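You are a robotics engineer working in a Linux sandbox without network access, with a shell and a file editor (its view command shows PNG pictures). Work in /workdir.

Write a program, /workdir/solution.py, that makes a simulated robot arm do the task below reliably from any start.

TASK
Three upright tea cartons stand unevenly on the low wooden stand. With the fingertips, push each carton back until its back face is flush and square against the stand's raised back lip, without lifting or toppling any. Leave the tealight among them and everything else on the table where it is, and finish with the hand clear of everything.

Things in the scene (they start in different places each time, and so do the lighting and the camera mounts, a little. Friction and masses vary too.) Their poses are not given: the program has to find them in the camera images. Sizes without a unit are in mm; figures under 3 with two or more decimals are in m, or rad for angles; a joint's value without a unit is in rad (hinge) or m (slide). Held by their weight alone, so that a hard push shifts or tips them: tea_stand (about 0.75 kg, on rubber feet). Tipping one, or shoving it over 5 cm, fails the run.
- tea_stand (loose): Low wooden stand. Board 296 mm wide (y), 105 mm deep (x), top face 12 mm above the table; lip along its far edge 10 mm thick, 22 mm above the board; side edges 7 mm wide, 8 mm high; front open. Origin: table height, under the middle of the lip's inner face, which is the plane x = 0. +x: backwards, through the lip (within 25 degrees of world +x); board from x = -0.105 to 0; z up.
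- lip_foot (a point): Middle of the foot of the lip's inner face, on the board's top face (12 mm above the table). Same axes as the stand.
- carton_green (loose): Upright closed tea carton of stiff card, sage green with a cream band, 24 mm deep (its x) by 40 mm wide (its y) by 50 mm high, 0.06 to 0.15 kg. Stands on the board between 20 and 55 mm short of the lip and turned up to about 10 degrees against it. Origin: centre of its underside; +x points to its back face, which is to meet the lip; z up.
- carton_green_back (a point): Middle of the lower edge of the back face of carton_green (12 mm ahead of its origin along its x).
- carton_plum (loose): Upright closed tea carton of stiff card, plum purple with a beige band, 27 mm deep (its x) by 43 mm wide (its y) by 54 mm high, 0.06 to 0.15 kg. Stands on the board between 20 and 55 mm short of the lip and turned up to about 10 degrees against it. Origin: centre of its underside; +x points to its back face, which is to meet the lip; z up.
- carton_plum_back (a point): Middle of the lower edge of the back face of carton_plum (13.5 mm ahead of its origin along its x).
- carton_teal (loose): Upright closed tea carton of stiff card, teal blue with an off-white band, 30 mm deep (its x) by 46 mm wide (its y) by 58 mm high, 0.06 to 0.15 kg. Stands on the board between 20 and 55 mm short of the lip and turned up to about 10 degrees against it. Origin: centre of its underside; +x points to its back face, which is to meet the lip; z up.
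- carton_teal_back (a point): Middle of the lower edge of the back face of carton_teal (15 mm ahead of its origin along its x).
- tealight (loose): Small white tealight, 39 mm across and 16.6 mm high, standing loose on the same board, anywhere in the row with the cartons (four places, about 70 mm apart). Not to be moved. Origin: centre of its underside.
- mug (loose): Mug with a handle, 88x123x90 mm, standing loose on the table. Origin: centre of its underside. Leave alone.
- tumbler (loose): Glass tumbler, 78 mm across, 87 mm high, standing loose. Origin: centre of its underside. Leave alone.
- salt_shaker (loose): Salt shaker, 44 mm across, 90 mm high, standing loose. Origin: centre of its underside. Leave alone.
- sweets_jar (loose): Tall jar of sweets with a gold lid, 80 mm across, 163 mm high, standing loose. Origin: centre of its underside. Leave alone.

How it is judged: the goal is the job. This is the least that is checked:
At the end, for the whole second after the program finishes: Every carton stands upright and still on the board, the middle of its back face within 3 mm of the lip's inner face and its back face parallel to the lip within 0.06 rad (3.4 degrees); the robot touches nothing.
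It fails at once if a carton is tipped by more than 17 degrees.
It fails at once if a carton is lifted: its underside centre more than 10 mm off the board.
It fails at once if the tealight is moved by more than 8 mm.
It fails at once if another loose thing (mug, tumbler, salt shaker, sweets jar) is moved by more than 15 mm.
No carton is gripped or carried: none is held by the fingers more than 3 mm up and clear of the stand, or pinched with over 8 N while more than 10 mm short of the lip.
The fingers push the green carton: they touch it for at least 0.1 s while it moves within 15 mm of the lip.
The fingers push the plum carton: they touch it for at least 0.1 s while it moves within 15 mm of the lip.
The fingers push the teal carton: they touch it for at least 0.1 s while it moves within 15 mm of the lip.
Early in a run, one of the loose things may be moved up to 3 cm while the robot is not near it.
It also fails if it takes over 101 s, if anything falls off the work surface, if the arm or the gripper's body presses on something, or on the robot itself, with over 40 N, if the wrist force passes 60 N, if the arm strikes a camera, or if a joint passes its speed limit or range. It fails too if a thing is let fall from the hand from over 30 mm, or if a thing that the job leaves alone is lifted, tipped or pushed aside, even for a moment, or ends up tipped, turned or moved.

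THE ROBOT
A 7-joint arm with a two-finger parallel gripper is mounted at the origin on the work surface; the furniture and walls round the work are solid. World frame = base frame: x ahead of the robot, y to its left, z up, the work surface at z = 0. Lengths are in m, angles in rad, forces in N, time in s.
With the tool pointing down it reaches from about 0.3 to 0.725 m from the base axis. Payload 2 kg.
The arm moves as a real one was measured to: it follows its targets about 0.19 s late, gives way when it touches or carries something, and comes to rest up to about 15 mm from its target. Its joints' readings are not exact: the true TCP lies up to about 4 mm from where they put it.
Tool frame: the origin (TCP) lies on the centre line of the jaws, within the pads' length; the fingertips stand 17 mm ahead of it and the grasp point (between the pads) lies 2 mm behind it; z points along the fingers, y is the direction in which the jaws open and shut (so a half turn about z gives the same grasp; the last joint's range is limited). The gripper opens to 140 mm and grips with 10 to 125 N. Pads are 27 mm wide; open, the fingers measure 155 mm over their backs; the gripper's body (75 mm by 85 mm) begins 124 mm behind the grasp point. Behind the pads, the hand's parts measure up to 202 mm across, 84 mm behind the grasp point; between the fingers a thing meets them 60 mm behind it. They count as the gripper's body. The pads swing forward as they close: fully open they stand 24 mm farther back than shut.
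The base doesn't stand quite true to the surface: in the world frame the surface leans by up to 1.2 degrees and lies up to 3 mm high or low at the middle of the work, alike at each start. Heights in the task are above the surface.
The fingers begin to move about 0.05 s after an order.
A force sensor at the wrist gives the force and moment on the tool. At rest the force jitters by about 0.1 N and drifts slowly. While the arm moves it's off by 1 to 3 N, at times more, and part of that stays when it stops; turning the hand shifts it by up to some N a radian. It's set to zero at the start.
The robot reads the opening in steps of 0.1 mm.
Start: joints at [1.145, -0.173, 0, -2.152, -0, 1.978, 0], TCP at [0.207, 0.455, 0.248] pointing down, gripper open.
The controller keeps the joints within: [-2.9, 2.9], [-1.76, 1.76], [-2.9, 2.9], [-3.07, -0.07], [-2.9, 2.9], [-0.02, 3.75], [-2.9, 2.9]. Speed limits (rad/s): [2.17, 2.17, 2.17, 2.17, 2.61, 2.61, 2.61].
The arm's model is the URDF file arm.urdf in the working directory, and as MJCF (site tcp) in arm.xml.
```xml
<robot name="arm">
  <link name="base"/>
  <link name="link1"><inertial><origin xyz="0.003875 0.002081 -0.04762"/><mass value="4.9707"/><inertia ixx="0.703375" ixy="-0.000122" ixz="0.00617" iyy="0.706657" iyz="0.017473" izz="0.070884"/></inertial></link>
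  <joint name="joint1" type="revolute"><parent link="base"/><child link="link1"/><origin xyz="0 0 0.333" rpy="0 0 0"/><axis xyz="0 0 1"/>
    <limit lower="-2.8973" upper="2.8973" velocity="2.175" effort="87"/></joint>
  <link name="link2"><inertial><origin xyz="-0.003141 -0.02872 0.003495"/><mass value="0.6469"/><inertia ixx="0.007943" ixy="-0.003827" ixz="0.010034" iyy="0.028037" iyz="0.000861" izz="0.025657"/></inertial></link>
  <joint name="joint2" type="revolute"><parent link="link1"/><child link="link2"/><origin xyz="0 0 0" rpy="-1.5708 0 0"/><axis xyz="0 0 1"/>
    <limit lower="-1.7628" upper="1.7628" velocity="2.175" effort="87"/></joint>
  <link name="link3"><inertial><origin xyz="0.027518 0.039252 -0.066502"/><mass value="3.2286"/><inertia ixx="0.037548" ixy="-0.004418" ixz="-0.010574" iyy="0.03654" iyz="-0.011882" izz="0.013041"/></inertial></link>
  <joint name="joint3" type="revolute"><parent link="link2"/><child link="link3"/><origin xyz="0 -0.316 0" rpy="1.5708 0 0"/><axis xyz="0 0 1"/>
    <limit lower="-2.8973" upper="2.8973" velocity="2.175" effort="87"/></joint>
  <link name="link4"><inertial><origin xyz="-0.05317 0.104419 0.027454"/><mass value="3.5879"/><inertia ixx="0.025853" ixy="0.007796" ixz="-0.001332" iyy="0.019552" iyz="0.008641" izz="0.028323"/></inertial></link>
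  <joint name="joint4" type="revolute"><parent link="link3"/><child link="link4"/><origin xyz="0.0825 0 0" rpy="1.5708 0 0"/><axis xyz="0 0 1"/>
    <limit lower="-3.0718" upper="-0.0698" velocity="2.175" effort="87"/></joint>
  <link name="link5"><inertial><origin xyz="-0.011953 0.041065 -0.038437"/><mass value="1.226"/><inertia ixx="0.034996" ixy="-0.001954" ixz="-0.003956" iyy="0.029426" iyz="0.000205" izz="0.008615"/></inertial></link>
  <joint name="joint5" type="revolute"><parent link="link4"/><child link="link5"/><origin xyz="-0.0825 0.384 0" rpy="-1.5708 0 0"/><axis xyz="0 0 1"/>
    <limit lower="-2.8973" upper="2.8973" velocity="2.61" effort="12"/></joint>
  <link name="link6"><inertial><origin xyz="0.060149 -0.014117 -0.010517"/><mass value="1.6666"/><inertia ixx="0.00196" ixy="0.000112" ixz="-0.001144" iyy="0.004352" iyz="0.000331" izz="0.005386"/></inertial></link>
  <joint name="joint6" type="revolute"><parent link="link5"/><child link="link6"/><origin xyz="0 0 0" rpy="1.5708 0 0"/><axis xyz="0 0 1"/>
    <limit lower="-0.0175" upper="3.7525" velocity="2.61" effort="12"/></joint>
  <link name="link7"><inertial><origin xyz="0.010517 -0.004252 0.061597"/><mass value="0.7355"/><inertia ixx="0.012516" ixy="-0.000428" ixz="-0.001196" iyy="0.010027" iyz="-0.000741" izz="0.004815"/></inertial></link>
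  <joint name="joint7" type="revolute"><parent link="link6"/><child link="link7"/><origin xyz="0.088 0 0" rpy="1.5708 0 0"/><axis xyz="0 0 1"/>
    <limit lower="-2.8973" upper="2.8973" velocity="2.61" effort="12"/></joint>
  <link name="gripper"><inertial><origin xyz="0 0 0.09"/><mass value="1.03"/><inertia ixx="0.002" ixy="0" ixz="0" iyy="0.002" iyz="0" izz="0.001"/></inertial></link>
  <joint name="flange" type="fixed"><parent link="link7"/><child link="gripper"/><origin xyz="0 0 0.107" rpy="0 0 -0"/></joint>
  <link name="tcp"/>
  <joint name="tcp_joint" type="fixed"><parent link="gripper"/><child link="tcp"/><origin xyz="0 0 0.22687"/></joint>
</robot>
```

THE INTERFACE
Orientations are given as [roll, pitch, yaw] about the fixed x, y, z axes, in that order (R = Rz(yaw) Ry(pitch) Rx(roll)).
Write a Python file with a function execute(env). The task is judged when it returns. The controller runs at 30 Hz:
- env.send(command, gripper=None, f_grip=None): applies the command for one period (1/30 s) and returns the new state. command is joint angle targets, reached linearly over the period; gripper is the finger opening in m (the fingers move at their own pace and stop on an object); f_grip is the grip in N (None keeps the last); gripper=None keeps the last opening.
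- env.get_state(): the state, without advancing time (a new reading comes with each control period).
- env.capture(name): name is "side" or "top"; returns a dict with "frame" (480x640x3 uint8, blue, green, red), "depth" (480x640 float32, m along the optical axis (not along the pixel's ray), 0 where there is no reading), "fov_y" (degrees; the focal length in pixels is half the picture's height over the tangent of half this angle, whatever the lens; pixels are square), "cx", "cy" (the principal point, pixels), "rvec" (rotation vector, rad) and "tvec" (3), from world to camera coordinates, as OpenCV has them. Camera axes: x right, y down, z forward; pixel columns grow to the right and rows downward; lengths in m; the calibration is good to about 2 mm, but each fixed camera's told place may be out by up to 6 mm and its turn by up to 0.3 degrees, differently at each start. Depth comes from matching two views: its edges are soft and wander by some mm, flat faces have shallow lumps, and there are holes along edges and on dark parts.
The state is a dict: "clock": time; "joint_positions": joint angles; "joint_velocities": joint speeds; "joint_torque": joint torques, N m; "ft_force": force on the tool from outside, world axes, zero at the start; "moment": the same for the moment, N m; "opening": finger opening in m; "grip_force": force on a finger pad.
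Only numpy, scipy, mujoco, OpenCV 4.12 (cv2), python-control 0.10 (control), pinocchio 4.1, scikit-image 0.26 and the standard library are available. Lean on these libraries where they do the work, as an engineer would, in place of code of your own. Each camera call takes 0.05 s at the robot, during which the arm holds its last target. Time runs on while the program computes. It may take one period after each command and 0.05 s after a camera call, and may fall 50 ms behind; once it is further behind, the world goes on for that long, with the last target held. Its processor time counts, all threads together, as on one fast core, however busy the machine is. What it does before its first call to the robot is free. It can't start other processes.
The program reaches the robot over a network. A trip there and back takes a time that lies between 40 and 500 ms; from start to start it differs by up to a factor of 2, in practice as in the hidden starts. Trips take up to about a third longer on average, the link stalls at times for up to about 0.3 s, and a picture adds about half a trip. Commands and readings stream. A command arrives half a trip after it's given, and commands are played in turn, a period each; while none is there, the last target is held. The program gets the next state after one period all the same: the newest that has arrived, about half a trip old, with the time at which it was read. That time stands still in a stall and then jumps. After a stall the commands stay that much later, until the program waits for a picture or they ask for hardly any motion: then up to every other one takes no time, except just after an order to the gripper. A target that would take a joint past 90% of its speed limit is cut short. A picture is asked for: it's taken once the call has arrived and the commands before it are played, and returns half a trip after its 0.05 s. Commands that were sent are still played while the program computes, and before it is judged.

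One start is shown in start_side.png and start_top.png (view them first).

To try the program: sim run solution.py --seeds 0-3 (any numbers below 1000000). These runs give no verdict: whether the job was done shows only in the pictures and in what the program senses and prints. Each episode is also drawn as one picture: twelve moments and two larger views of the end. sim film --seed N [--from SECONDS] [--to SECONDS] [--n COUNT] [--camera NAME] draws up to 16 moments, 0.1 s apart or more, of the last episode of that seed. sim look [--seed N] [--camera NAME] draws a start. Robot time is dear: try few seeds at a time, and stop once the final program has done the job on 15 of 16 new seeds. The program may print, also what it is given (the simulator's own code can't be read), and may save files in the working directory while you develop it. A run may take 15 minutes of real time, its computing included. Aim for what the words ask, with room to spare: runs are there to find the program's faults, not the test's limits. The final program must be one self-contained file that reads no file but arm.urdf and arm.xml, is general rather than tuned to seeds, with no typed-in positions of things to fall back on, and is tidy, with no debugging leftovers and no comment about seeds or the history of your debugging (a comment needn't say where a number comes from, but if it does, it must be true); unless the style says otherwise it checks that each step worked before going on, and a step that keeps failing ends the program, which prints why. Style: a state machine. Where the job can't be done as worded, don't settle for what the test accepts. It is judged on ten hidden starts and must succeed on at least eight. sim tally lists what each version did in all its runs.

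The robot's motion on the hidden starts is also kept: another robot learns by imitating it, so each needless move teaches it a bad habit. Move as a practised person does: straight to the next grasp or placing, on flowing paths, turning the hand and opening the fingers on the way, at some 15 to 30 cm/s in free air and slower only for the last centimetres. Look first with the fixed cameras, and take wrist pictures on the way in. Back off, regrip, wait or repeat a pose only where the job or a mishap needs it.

View /workdir/start_side.png

View /workdir/start_top.png

```bash
cd /workdir; ls -la; cat arm.xml; sim --help; sim run --help; sim film --help; sim look --help; nproc
```

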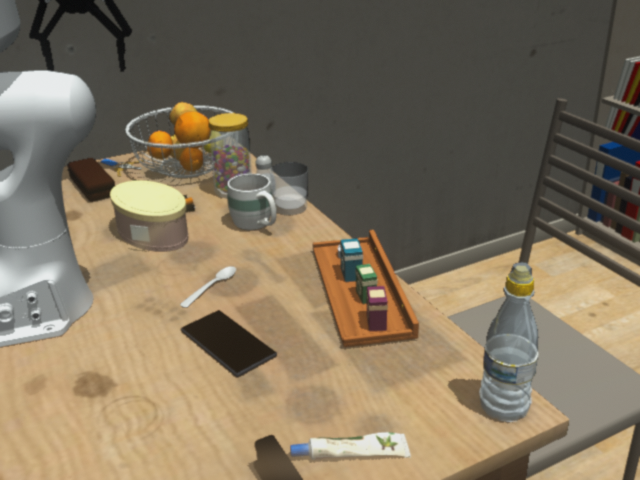

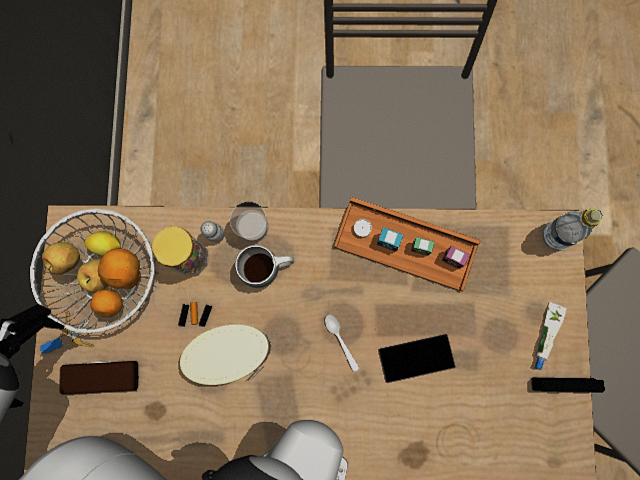

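```text
total 864
drwxr-xr-x  3 agent agent   4096 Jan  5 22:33 .
drwxr-xr-x 23 root  root    4096 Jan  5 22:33 ..
-rw-r--r--  1 agent agent   3564 Jan  1  1970 arm.urdf
-rw-r--r--  1 agent agent   2534 Jan  1  1970 arm.xml
drwxr-xr-x  2 agent agent   4096 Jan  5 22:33 pics
-rw-r--r--  1 agent agent 368690 Jan  1  1970 start_side.png
-rw-r--r--  1 agent agent 490582 Jan  1  1970 start_top.png
<mujoco model="arm">
  <compiler angle="radian" eulerseq="XYZ"/>
  <worldbody>
    <body name="link1" pos="0 0 0.333" euler="0 0 0">
      <joint name="joint1" axis="0 0 1" range="-2.8973 2.8973" armature="0.175"/>
      <inertial pos="0.003875 0.002081 -0.04762" mass="4.9707" fullinertia="0.703375 0.706657 0.070884 -0.000122 0.00617 0.017473"/>
      <body name="link2" pos="0 0 0" euler="-1.5708 0 0">
        <joint name="joint2" axis="0 0 1" range="-1.7628 1.7628" armature="0.14"/>
        <inertial pos="-0.003141 -0.02872 0.003495" mass="0.6469" fullinertia="0.007943 0.028037 0.025657 -0.003827 0.010034 0.000861"/>
        <body name="link3" pos="0 -0.316 0" euler="1.5708 0 0">
          <joint name="joint3" axis="0 0 1" range="-2.8973 2.8973" armature="0.111"/>
          <inertial pos="0.027518 0.039252 -0.066502" mass="3.2286" fullinertia="0.037548 0.03654 0.013041 -0.004418 -0.010574 -0.011882"/>
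          <body name="link4" pos="0.0825 0 0" euler="1.5708 0 0">
            <joint name="joint4" axis="0 0 1" range="-3.0718 -0.0698" armature="0.136"/>
            <inertial pos="-0.05317 0.104419 0.027454" mass="3.5879" fullinertia="0.025853 0.019552 0.028323 0.007796 -0.001332 0.008641"/>
            <body name="link5" pos="-0.0825 0.384 0" euler="-1.5708 0 0">
              <joint name="joint5" axis="0 0 1" range="-2.8973 2.8973" armature="0.0451"/>
              <inertial pos="-0.011953 0.041065 -0.038437" mass="1.226" fullinertia="0.034996 0.029426 0.008615 -0.001954 -0.003956 0.000205"/>
              <body name="link6" pos="0 0 0" euler="1.5708 0 0">
                <joint name="joint6" axis="0 0 1" range="-0.0175 3.7525" armature="0.0313"/>
                <inertial pos="0.060149 -0.014117 -0.010517" mass="1.6666" fullinertia="0.00196 0.004352 0.005386 0.000112 -0.001144 0.000331"/>
                <body name="link7" pos="0.088 0 0" euler="1.5708 0 0">
                  <joint name="joint7" axis="0 0 1" range="-2.8973 2.8973" armature="0.0281"/>
                  <inertial pos="0.010517 -0.004252 0.061597" mass="0.7355" fullinertia="0.012516 0.010027 0.004815 -0.000428 -0.001196 -0.000741"/>
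                  <body name="gripper" pos="0 0 0.107" euler="0 0 -0">
                    <inertial pos="0 0 0.090" mass="1.03" diaginertia="0.002 0.002 0.001"/>
                    <site name="tcp" pos="0 0 0.22687"/>
                  </body>
                </body>
              </body>
            </body>
          </body>
        </body>
      </body>
    </body>
  </worldbody>
</mujoco>usage: sim [-h] {run,look,film,tally} ...

positional arguments:
  {run,look,film,tally}

options:
  -h, --help            show this help message and exit
usage: sim run [-h] [--seeds SEEDS] [--film] program

positional arguments:
  program

options:
  -h, --help     show this help message and exit
  --seeds SEEDS
  --film
usage: sim film [-h] [--seed SEED] [--from START] [--to STOP] [--n N]
                [--camera CAMERA]

options:
  -h, --help       show this help message and exit
  --seed SEED
  --from START
  --to STOP
  --n N
  --camera CAMERA
usage: sim look [-h] [--seed SEED] [--camera CAMERA]

options:
  -h, --help       show this help message and exit
  --seed SEED
  --camera CAMERA
4
```

```bash
cd /workdir; mkdir -p data; cat > cap.py <<'E'
import numpy as np, pickle, time, os
def execute(env):
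    out={'s0':env.get_state()}
    out['top']=[];out['side']=[]
    for i in range(3):
        for n in ('top','side'):
            c=env.capture(n); out[n].append(c); print(n, env.get_state()['clock'])
    print({k:v for k,v in c.items() if k not in('frame','depth')})
    print({k:v for k,v in out['top'][0].items() if k not in('frame','depth')})
    print(out['s0'])
    name='data/cap_%d.pkl'%int(abs(out['top'][0]['tvec'][0])*1e7)
    pickle.dump(out,open(name,'wb')); print(name)
E
time sim run cap.py --seeds 0-5; ls data pics
```

```text
seed 0: ran (2.47 s)
  peaks (forces smoothed over 0.04 s; joint_speed as a share of its limit): {'wrist_N': 0.07, 'joint_speed': 0.0}
  printed:
    top 0.1333
    side 0.3667
    top 0.55
    side 0.7167
    top 0.925
    side 1.125
    {'fov_y': 36.439163476047966, 'cx': 322.7038338540515, 'cy': 223.33523419094303, 'rvec': array([ 2.01901678, -0.53036905,  0.27250944]), 'tvec': array([-0.43303636,  0.12811632,  1.1940642 ])}
    {'fov_y': 42.42532523426965, 'cx': 325.7001304853355, 'cy': 245.21946832160438, 'rvec': array([ 2.14882036, -2.14230527,  0.16670049]), 'tvec': array([-0.03736367,  0.47862988,  1.28438688])}
    {'clock': 0.0, 'joint_positions': array([ 1.14497894e+00, -1.74288053e-01, -3.33469779e-04, -2.15083396e+00,
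           -2.43919591e-07,  1.97862701e+00,  2.90348505e-06]), 'joint_velocities': array([-0.00259399, -0.00161189, -0.00202072, -0.00032409,  0.00131353,
            0.00370662,  0.00015639]), 'joint_torque': array([-2.02731427e-01, -2.51017656e+01, -3.78793855e-01,  2.37208374e+01,
            6.47279187e-01,  2.52088866e+00, -9.67374604e-03]), 'ft_force': array([0., 0., 0.]), 'moment': array([-0.0016986 , -0.00109872, -0.00255496]), 'grip_force': 0.0, 'opening': 0.140007}
    data/cap_373636.pkl
seed 1: ran (2.58 s)
  peaks (forces smoothed over 0.04 s; joint_speed as a share of its limit): {'wrist_N': 0.07, 'joint_speed': 0.0}
  printed:
    top 0.15
    side 0.3833
    top 0.5917
    side 0.8167
    top 1.025
    side 1.225
    {'fov_y': 36.439163476047966, 'cx': 322.7038338540515, 'cy': 223.33523419094303, 'rvec': array([ 2.05752651, -0.51803295,  0.26955493]), 'tvec': array([-0.44115857,  0.10651764,  1.20098427])}
    {'fov_y': 42.42532523426965, 'cx': 325.7001304853355, 'cy': 245.21946832160438, 'rvec': array([ 2.14012867, -2.18037652,  0.14505356]), 'tvec': array([-0.04473988,  0.44709412,  1.29109084])}
    {'clock': 0.0, 'joint_positions': array([ 1.14498081e+00, -1.74286339e-01, -3.36077387e-04, -2.15083582e+00,
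            2.84277147e-07,  1.97863195e+00, -7.92319716e-07]), 'joint_velocities': array([-0.00221369, -0.00064608,  0.00294096,  0.00192572,  0.00163998,
            0.00173259,  0.00090146]), 'joint_torque': array([-2.01630560e-01, -2.50935742e+01, -3.74855905e-01,  2.37305885e+01,
            6.54576066e-01,  2.52403476e+00, -9.80200281e-03]), 'ft_force': array([0., 0., 0.]), 'moment': array([ 0.00252126, -0.00576853,  0.00170668]), 'grip_force': 0.0, 'opening': 0.140007}
    data/cap_447398.pkl
seed 2: ran (2.48 s)
  peaks (forces smoothed over 0.04 s; joint_speed as a share of its limit): {'wrist_N': 0.07, 'joint_speed': 0.0}
  printed:
    top 0.2333
    side 0.4
    top 0.575
    side 0.775
    top 0.95
    side 1.1333
    {'fov_y': 36.439163476047966, 'cx': 322.7038338540515, 'cy': 223.33523419094303, 'rvec': array([ 2.01782956, -0.50939895,  0.2680955 ]), 'tvec': array([-0.4393972 ,  0.15100286,  1.19831858])}
    {'fov_y': 42.42532523426965, 'cx': 325.7001304853355, 'cy': 245.21946832160438, 'rvec': array([ 2.11284256, -2.17609436,  0.15461298]), 'tvec': array([-0.03443291,  0.46452387,  1.31288582])}
    {'clock': 0.0, 'joint_positions': array([ 1.14498332e+00, -1.74286275e-01, -3.34874805e-04, -2.15083414e+00,
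           -1.75002507e-06,  1.97863345e+00,  4.53792962e-07]), 'joint_velocities': array([ 1.62780401e-03,  3.91537916e-04,  1.69158571e-03, -2.22002832e-03,
            1.31893774e-03,  4.05631770e-04,  9.75615080e-05]), 'joint_torque': array([-2.02879204e-01, -2.51010930e+01, -3.87098741e-01,  2.37207481e+01,
            6.49523334e-01,  2.52144460e+00, -1.85341424e-02]), 'ft_force': array([0., 0., 0.]), 'moment': array([ 0.00063497,  0.00331269, -0.00180421]), 'grip_force': 0.0, 'opening': 0.140007}
    data/cap_344329.pkl
seed 3: ran (2.78 s)
  peaks (forces smoothed over 0.04 s; joint_speed as a share of its limit): {'wrist_N': 0.07, 'joint_speed': 0.0}
  printed:
    top 0.175
    side 0.4083
    top 0.6583
    side 0.9
    top 1.1417
    side 1.3917
    {'fov_y': 36.439163476047966, 'cx': 322.7038338540515, 'cy': 223.33523419094303, 'rvec': array([ 2.04578741, -0.4794181 ,  0.30471377]), 'tvec': array([-0.44202061,  0.10363174,  1.2039606 ])}
    {'fov_y': 42.42532523426965, 'cx': 325.7001304853355, 'cy': 245.21946832160438, 'rvec': array([ 2.13881218, -2.16575582,  0.14260474]), 'tvec': array([-0.04290028,  0.46110266,  1.31158572])}
    {'clock': 0.0, 'joint_positions': array([ 1.14498151e+00, -1.74286611e-01, -3.36742354e-04, -2.15083435e+00,
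            2.80083536e-06,  1.97863097e+00,  1.04339546e-06]), 'joint_velocities': array([ 2.70310863e-04,  9.04803259e-04, -3.80142330e-04, -1.61451971e-03,
            5.89837256e-05, -1.82379591e-03, -2.41580689e-04]), 'joint_torque': array([-1.94562702e-01, -2.50975950e+01, -3.82822052e-01,  2.37132672e+01,
            6.49310370e-01,  2.52619915e+00, -8.09240288e-03]), 'ft_force': array([0., 0., 0.]), 'moment': array([-0.00167801, -0.00233274, -0.00356716]), 'grip_force': 0.0, 'opening': 0.140007}
    data/cap_429002.pkl
seed 4: ran (2.92 s)
  peaks (forces smoothed over 0.04 s; joint_speed as a share of its limit): {'wrist_N': 0.07, 'joint_speed': 0.0}
  printed:
    top 0.2
    side 0.4417
    top 0.6667
    side 0.95
    top 1.2333
    side 1.55
    {'fov_y': 36.439163476047966, 'cx': 322.7038338540515, 'cy': 223.33523419094303, 'rvec': array([ 2.04093798, -0.49862432,  0.30433653]), 'tvec': array([-0.4522416 ,  0.12307692,  1.19504661])}
    {'fov_y': 42.42532523426965, 'cx': 325.7001304853355, 'cy': 245.21946832160438, 'rvec': array([ 2.11196683, -2.18070582,  0.17392805]), 'tvec': array([-0.04247941,  0.48330677,  1.27500768])}
    {'clock': 0.0, 'joint_positions': array([ 1.14498125e+00, -1.74286260e-01, -3.35402806e-04, -2.15083285e+00,
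            6.74317503e-07,  1.97863084e+00, -3.01418563e-06]), 'joint_velocities': array([-0.00074527, -0.0016897 , -0.00106085,  0.00028925,  0.0010564 ,
           -0.00076238, -0.00024832]), 'joint_torque': array([-1.99939544e-01, -2.51077224e+01, -3.85815490e-01,  2.37222503e+01,
            6.45583958e-01,  2.53222854e+00, -2.05185309e-02]), 'ft_force': array([0., 0., 0.]), 'moment': array([ 0.00662571, -0.00475886,  0.00711525]), 'grip_force': 0.0, 'opening': 0.140007}
    data/cap_424794.pkl
seed 5: ran (2.58 s)
  peaks (forces smoothed over 0.04 s; joint_speed as a share of its limit): {'wrist_N': 0.07, 'joint_speed': 0.0}
  printed:
    top 0.1167
    side 0.5
    top 0.6833
    side 0.875
    top 1.05
    side 1.2333
    {'fov_y': 36.439163476047966, 'cx': 322.7038338540515, 'cy': 223.33523419094303, 'rvec': array([ 2.02823117, -0.49035875,  0.25145876]), 'tvec': array([-0.42455299,  0.12964453,  1.20527266])}
    {'fov_y': 42.42532523426965, 'cx': 325.7001304853355, 'cy': 245.21946832160438, 'rvec': array([ 2.12103357, -2.16244099,  0.17525321]), 'tvec': array([-0.04248347,  0.4696022 ,  1.30642843])}
    {'clock': 0.0, 'joint_positions': array([ 1.14498165e+00, -1.74288243e-01, -3.35888995e-04, -2.15083720e+00,
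            1.02951659e-06,  1.97862849e+00, -3.58050765e-06]), 'joint_velocities': array([-0.00126893, -0.00284012,  0.00092391, -0.00036463,  0.00120531,
           -0.00352143, -0.00175613]), 'joint_torque': array([-1.96522893e-01, -2.51097120e+01, -3.78307855e-01,  2.37094967e+01,
            6.44105783e-01,  2.51941026e+00, -6.33092099e-03]), 'ft_force': array([0., 0., 0.]), 'moment': array([-0.00055995,  0.0014988 ,  0.0024026 ]), 'grip_force': 0.0, 'opening': 0.140007}
    data/cap_424834.pkl
6 run
data:
cap_344329.pkl
cap_373636.pkl
cap_424794.pkl
cap_424834.pkl
cap_429002.pkl
cap_447398.pkl

pics:

real	0m18.203s
user	0m0.018s
sys	0m0.011s
```

```bash
cd /workdir; cd data; mv cap_373636.pkl s0.pkl; mv cap_447398.pkl s1.pkl; mv cap_344329.pkl s2.pkl; mv cap_429002.pkl s3.pkl; mv cap_424794.pkl s4.pkl; mv cap_424834.pkl s5.pkl; cd ..
cat > v.py <<'E'
import numpy as np, pickle, cv2
D=[pickle.load(open(f'data/s{i}.pkl','rb')) for i in range(6)]
for n in('top','side'):
    im=[d[n][0]['frame'] for d in D]
    cv2.imwrite(f'pics/all_{n}.png',np.vstack([np.hstack(im[:3]),np.hstack(im[3:])]))
for n in('top','side'):
  for d in D:
    c=d[n][0];R=cv2.Rodrigues(c['rvec'])[0];print(n,-R.T@c['tvec'])
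E
python v.py
```

View /workdir/pics/all_top.png

View /workdir/pics/all_side.png

```text
top [ 0.28110412 -0.02980098  1.3417245 ]
top [ 0.28083052 -0.04050465  1.33727482]
top [ 0.26742543 -0.04794448  1.36631702]
top [ 0.2826181  -0.04838573  1.3610654 ]
top [ 0.28298254 -0.04230791  1.33385361]
top [ 0.25773797 -0.04203515  1.3641446 ]
side [-0.069561   -1.07988351  0.67730086]
side [-0.05172106 -1.07482432  0.70029116]
side [-0.04669703 -1.07989141  0.69533669]
side [-0.06977979 -1.08235742  0.69229768]
side [-0.06269701 -1.07355211  0.700972  ]
side [-0.04092324 -1.08505977  0.68607995]
```

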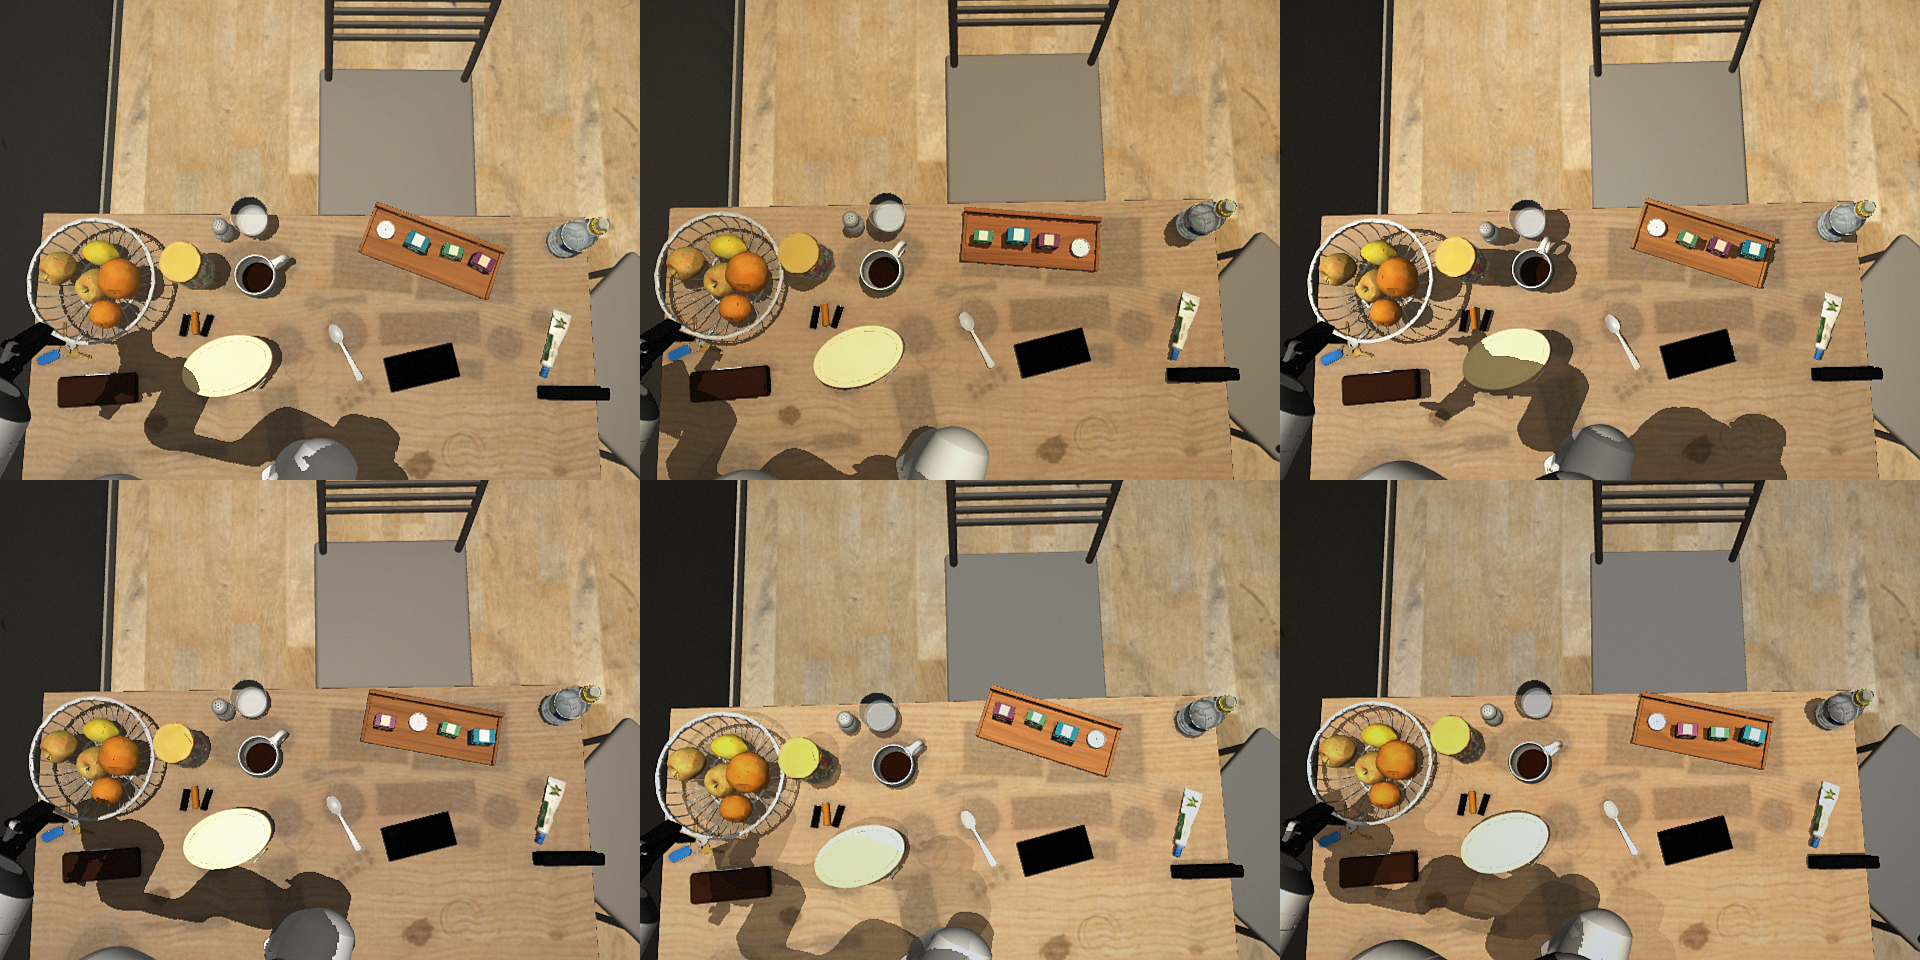

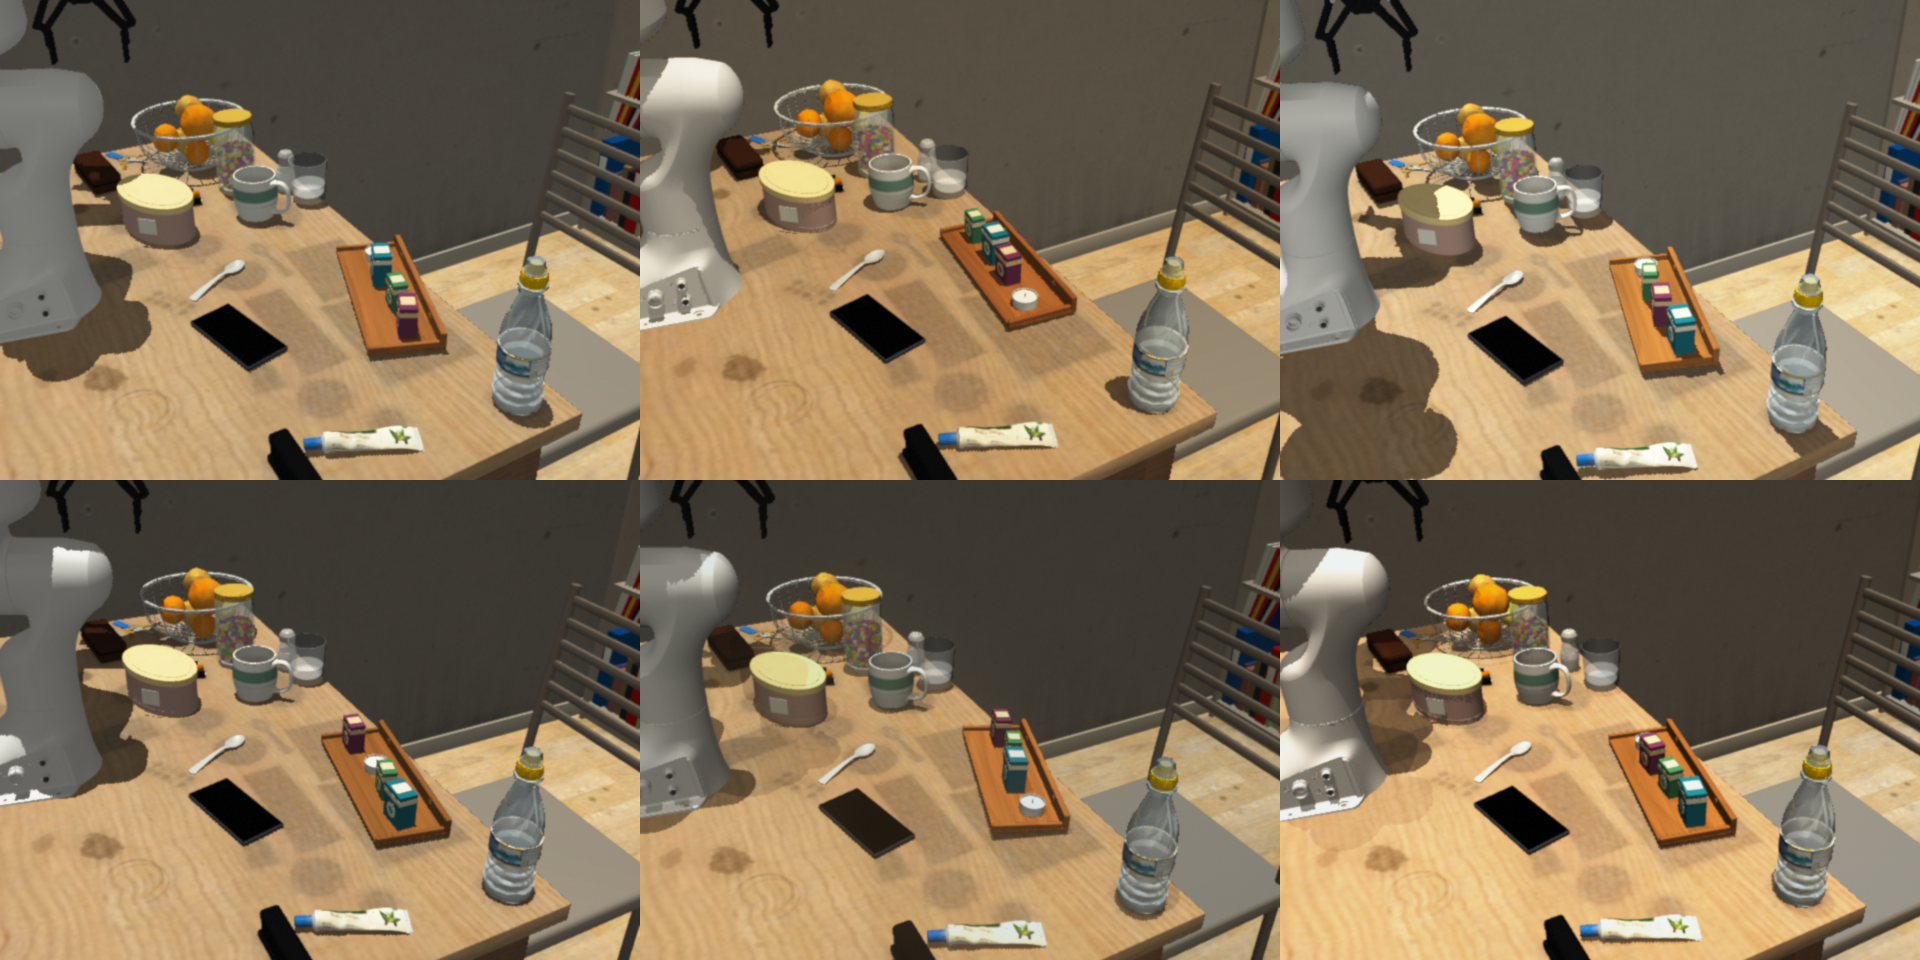

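```bash
cd /workdir; cat > v.py <<'E'
import numpy as np, pickle, cv2
D=[pickle.load(open(f'data/s{i}.pkl','rb')) for i in range(6)]
def cloud(c):
    f=240/np.tan(np.radians(c['fov_y'])/2);v,u=np.mgrid[:480,:640];d=c['depth']
    P=np.dstack([(u-c['cx'])/f*d,(v-c['cy'])/f*d,d]);R=cv2.Rodrigues(c['rvec'])[0]
    return (P-c['tvec'])@R
for n,(x0,x1,y0,y1) in(('top',(310,520,185,305)),('side',(280,490,200,380))):
  rows=[]
  for d in D:
    c=d[n][0];P=cloud(c)
    m=(c['depth']>0)&(abs(P[...,2])<.03)&(P[...,0]>.25)&(P[...,0]<.6)&(P[...,1]>-.5)&(P[...,1]<.05)
    Q=P[m];A=np.c_[Q[:,:2]-[.5,-.22],np.ones(len(Q))];k=np.ones(len(Q),bool)
    for t in(.01,.005,.004,.003):
        w=np.linalg.lstsq(A[k],Q[k,2],rcond=None)[0];r=Q[:,2]-A@w;k=abs(r)<t
    dd=(d[n][0]['depth']-d[n][1]['depth'])[m&(d[n][1]['depth']>0)]
    print(n,w.round(4),r[k].std(),dd.std())
    def H(c):
        P=cloud(c);h=P[...,2]-(P[...,:2]-[.5,-.22])@w[:2]-w[2]
        h=cv2.applyColorMap(np.clip((h+.005)/.08*255,0,255).astype('u1'),cv2.COLORMAP_TURBO);h[c['depth']==0]=0;return h
    rows.append(cv2.resize(np.hstack([a[y0:y1,x0:x1] for a in(c['frame'],H(c),H(d[n][1]))]),None,fx=3,fy=3,interpolation=cv2.INTER_NEAREST))
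  cv2.imwrite(f'pics/z_{n}.png',np.vstack(rows[:4 if n=='top' else 3]))
E
python v.py
```

View /workdir/pics/z_top.png

View /workdir/pics/z_side.png

```text
top [-0.0054 -0.0027  0.0066] 0.0016448841555497982 0.0047513987
top [ 0.0003  0.0023 -0.0014] 0.0016416291512422918 0.0043691276
top [-0.0054 -0.0011  0.0022] 0.001640603215173011 0.004605204
top [-0.0118 -0.0113  0.0007] 0.0016520567487966673 0.004633691
top [-0.0011 -0.0036 -0.0038] 0.0016380422804973306 0.004445369
top [-0.0036 -0.0063 -0.0014] 0.0016504439623795878 0.004552083
side [-0.0118  0.0003 -0.0035] 0.0014966657536640137 0.0053640376
side [-0.0043 -0.0013 -0.0054] 0.0015508482994371865 0.004390745
side [-0.0083 -0.0008  0.0019] 0.0015187352705887285 0.0044346475
side [-0.0056 -0.008  -0.003 ] 0.0014881625697439607 0.004835708
side [-0.0115  0.003  -0.0026] 0.0015478283607323188 0.004471272
side [-0.0069  0.      0.0041] 0.001492892492571565 0.0044028503
```

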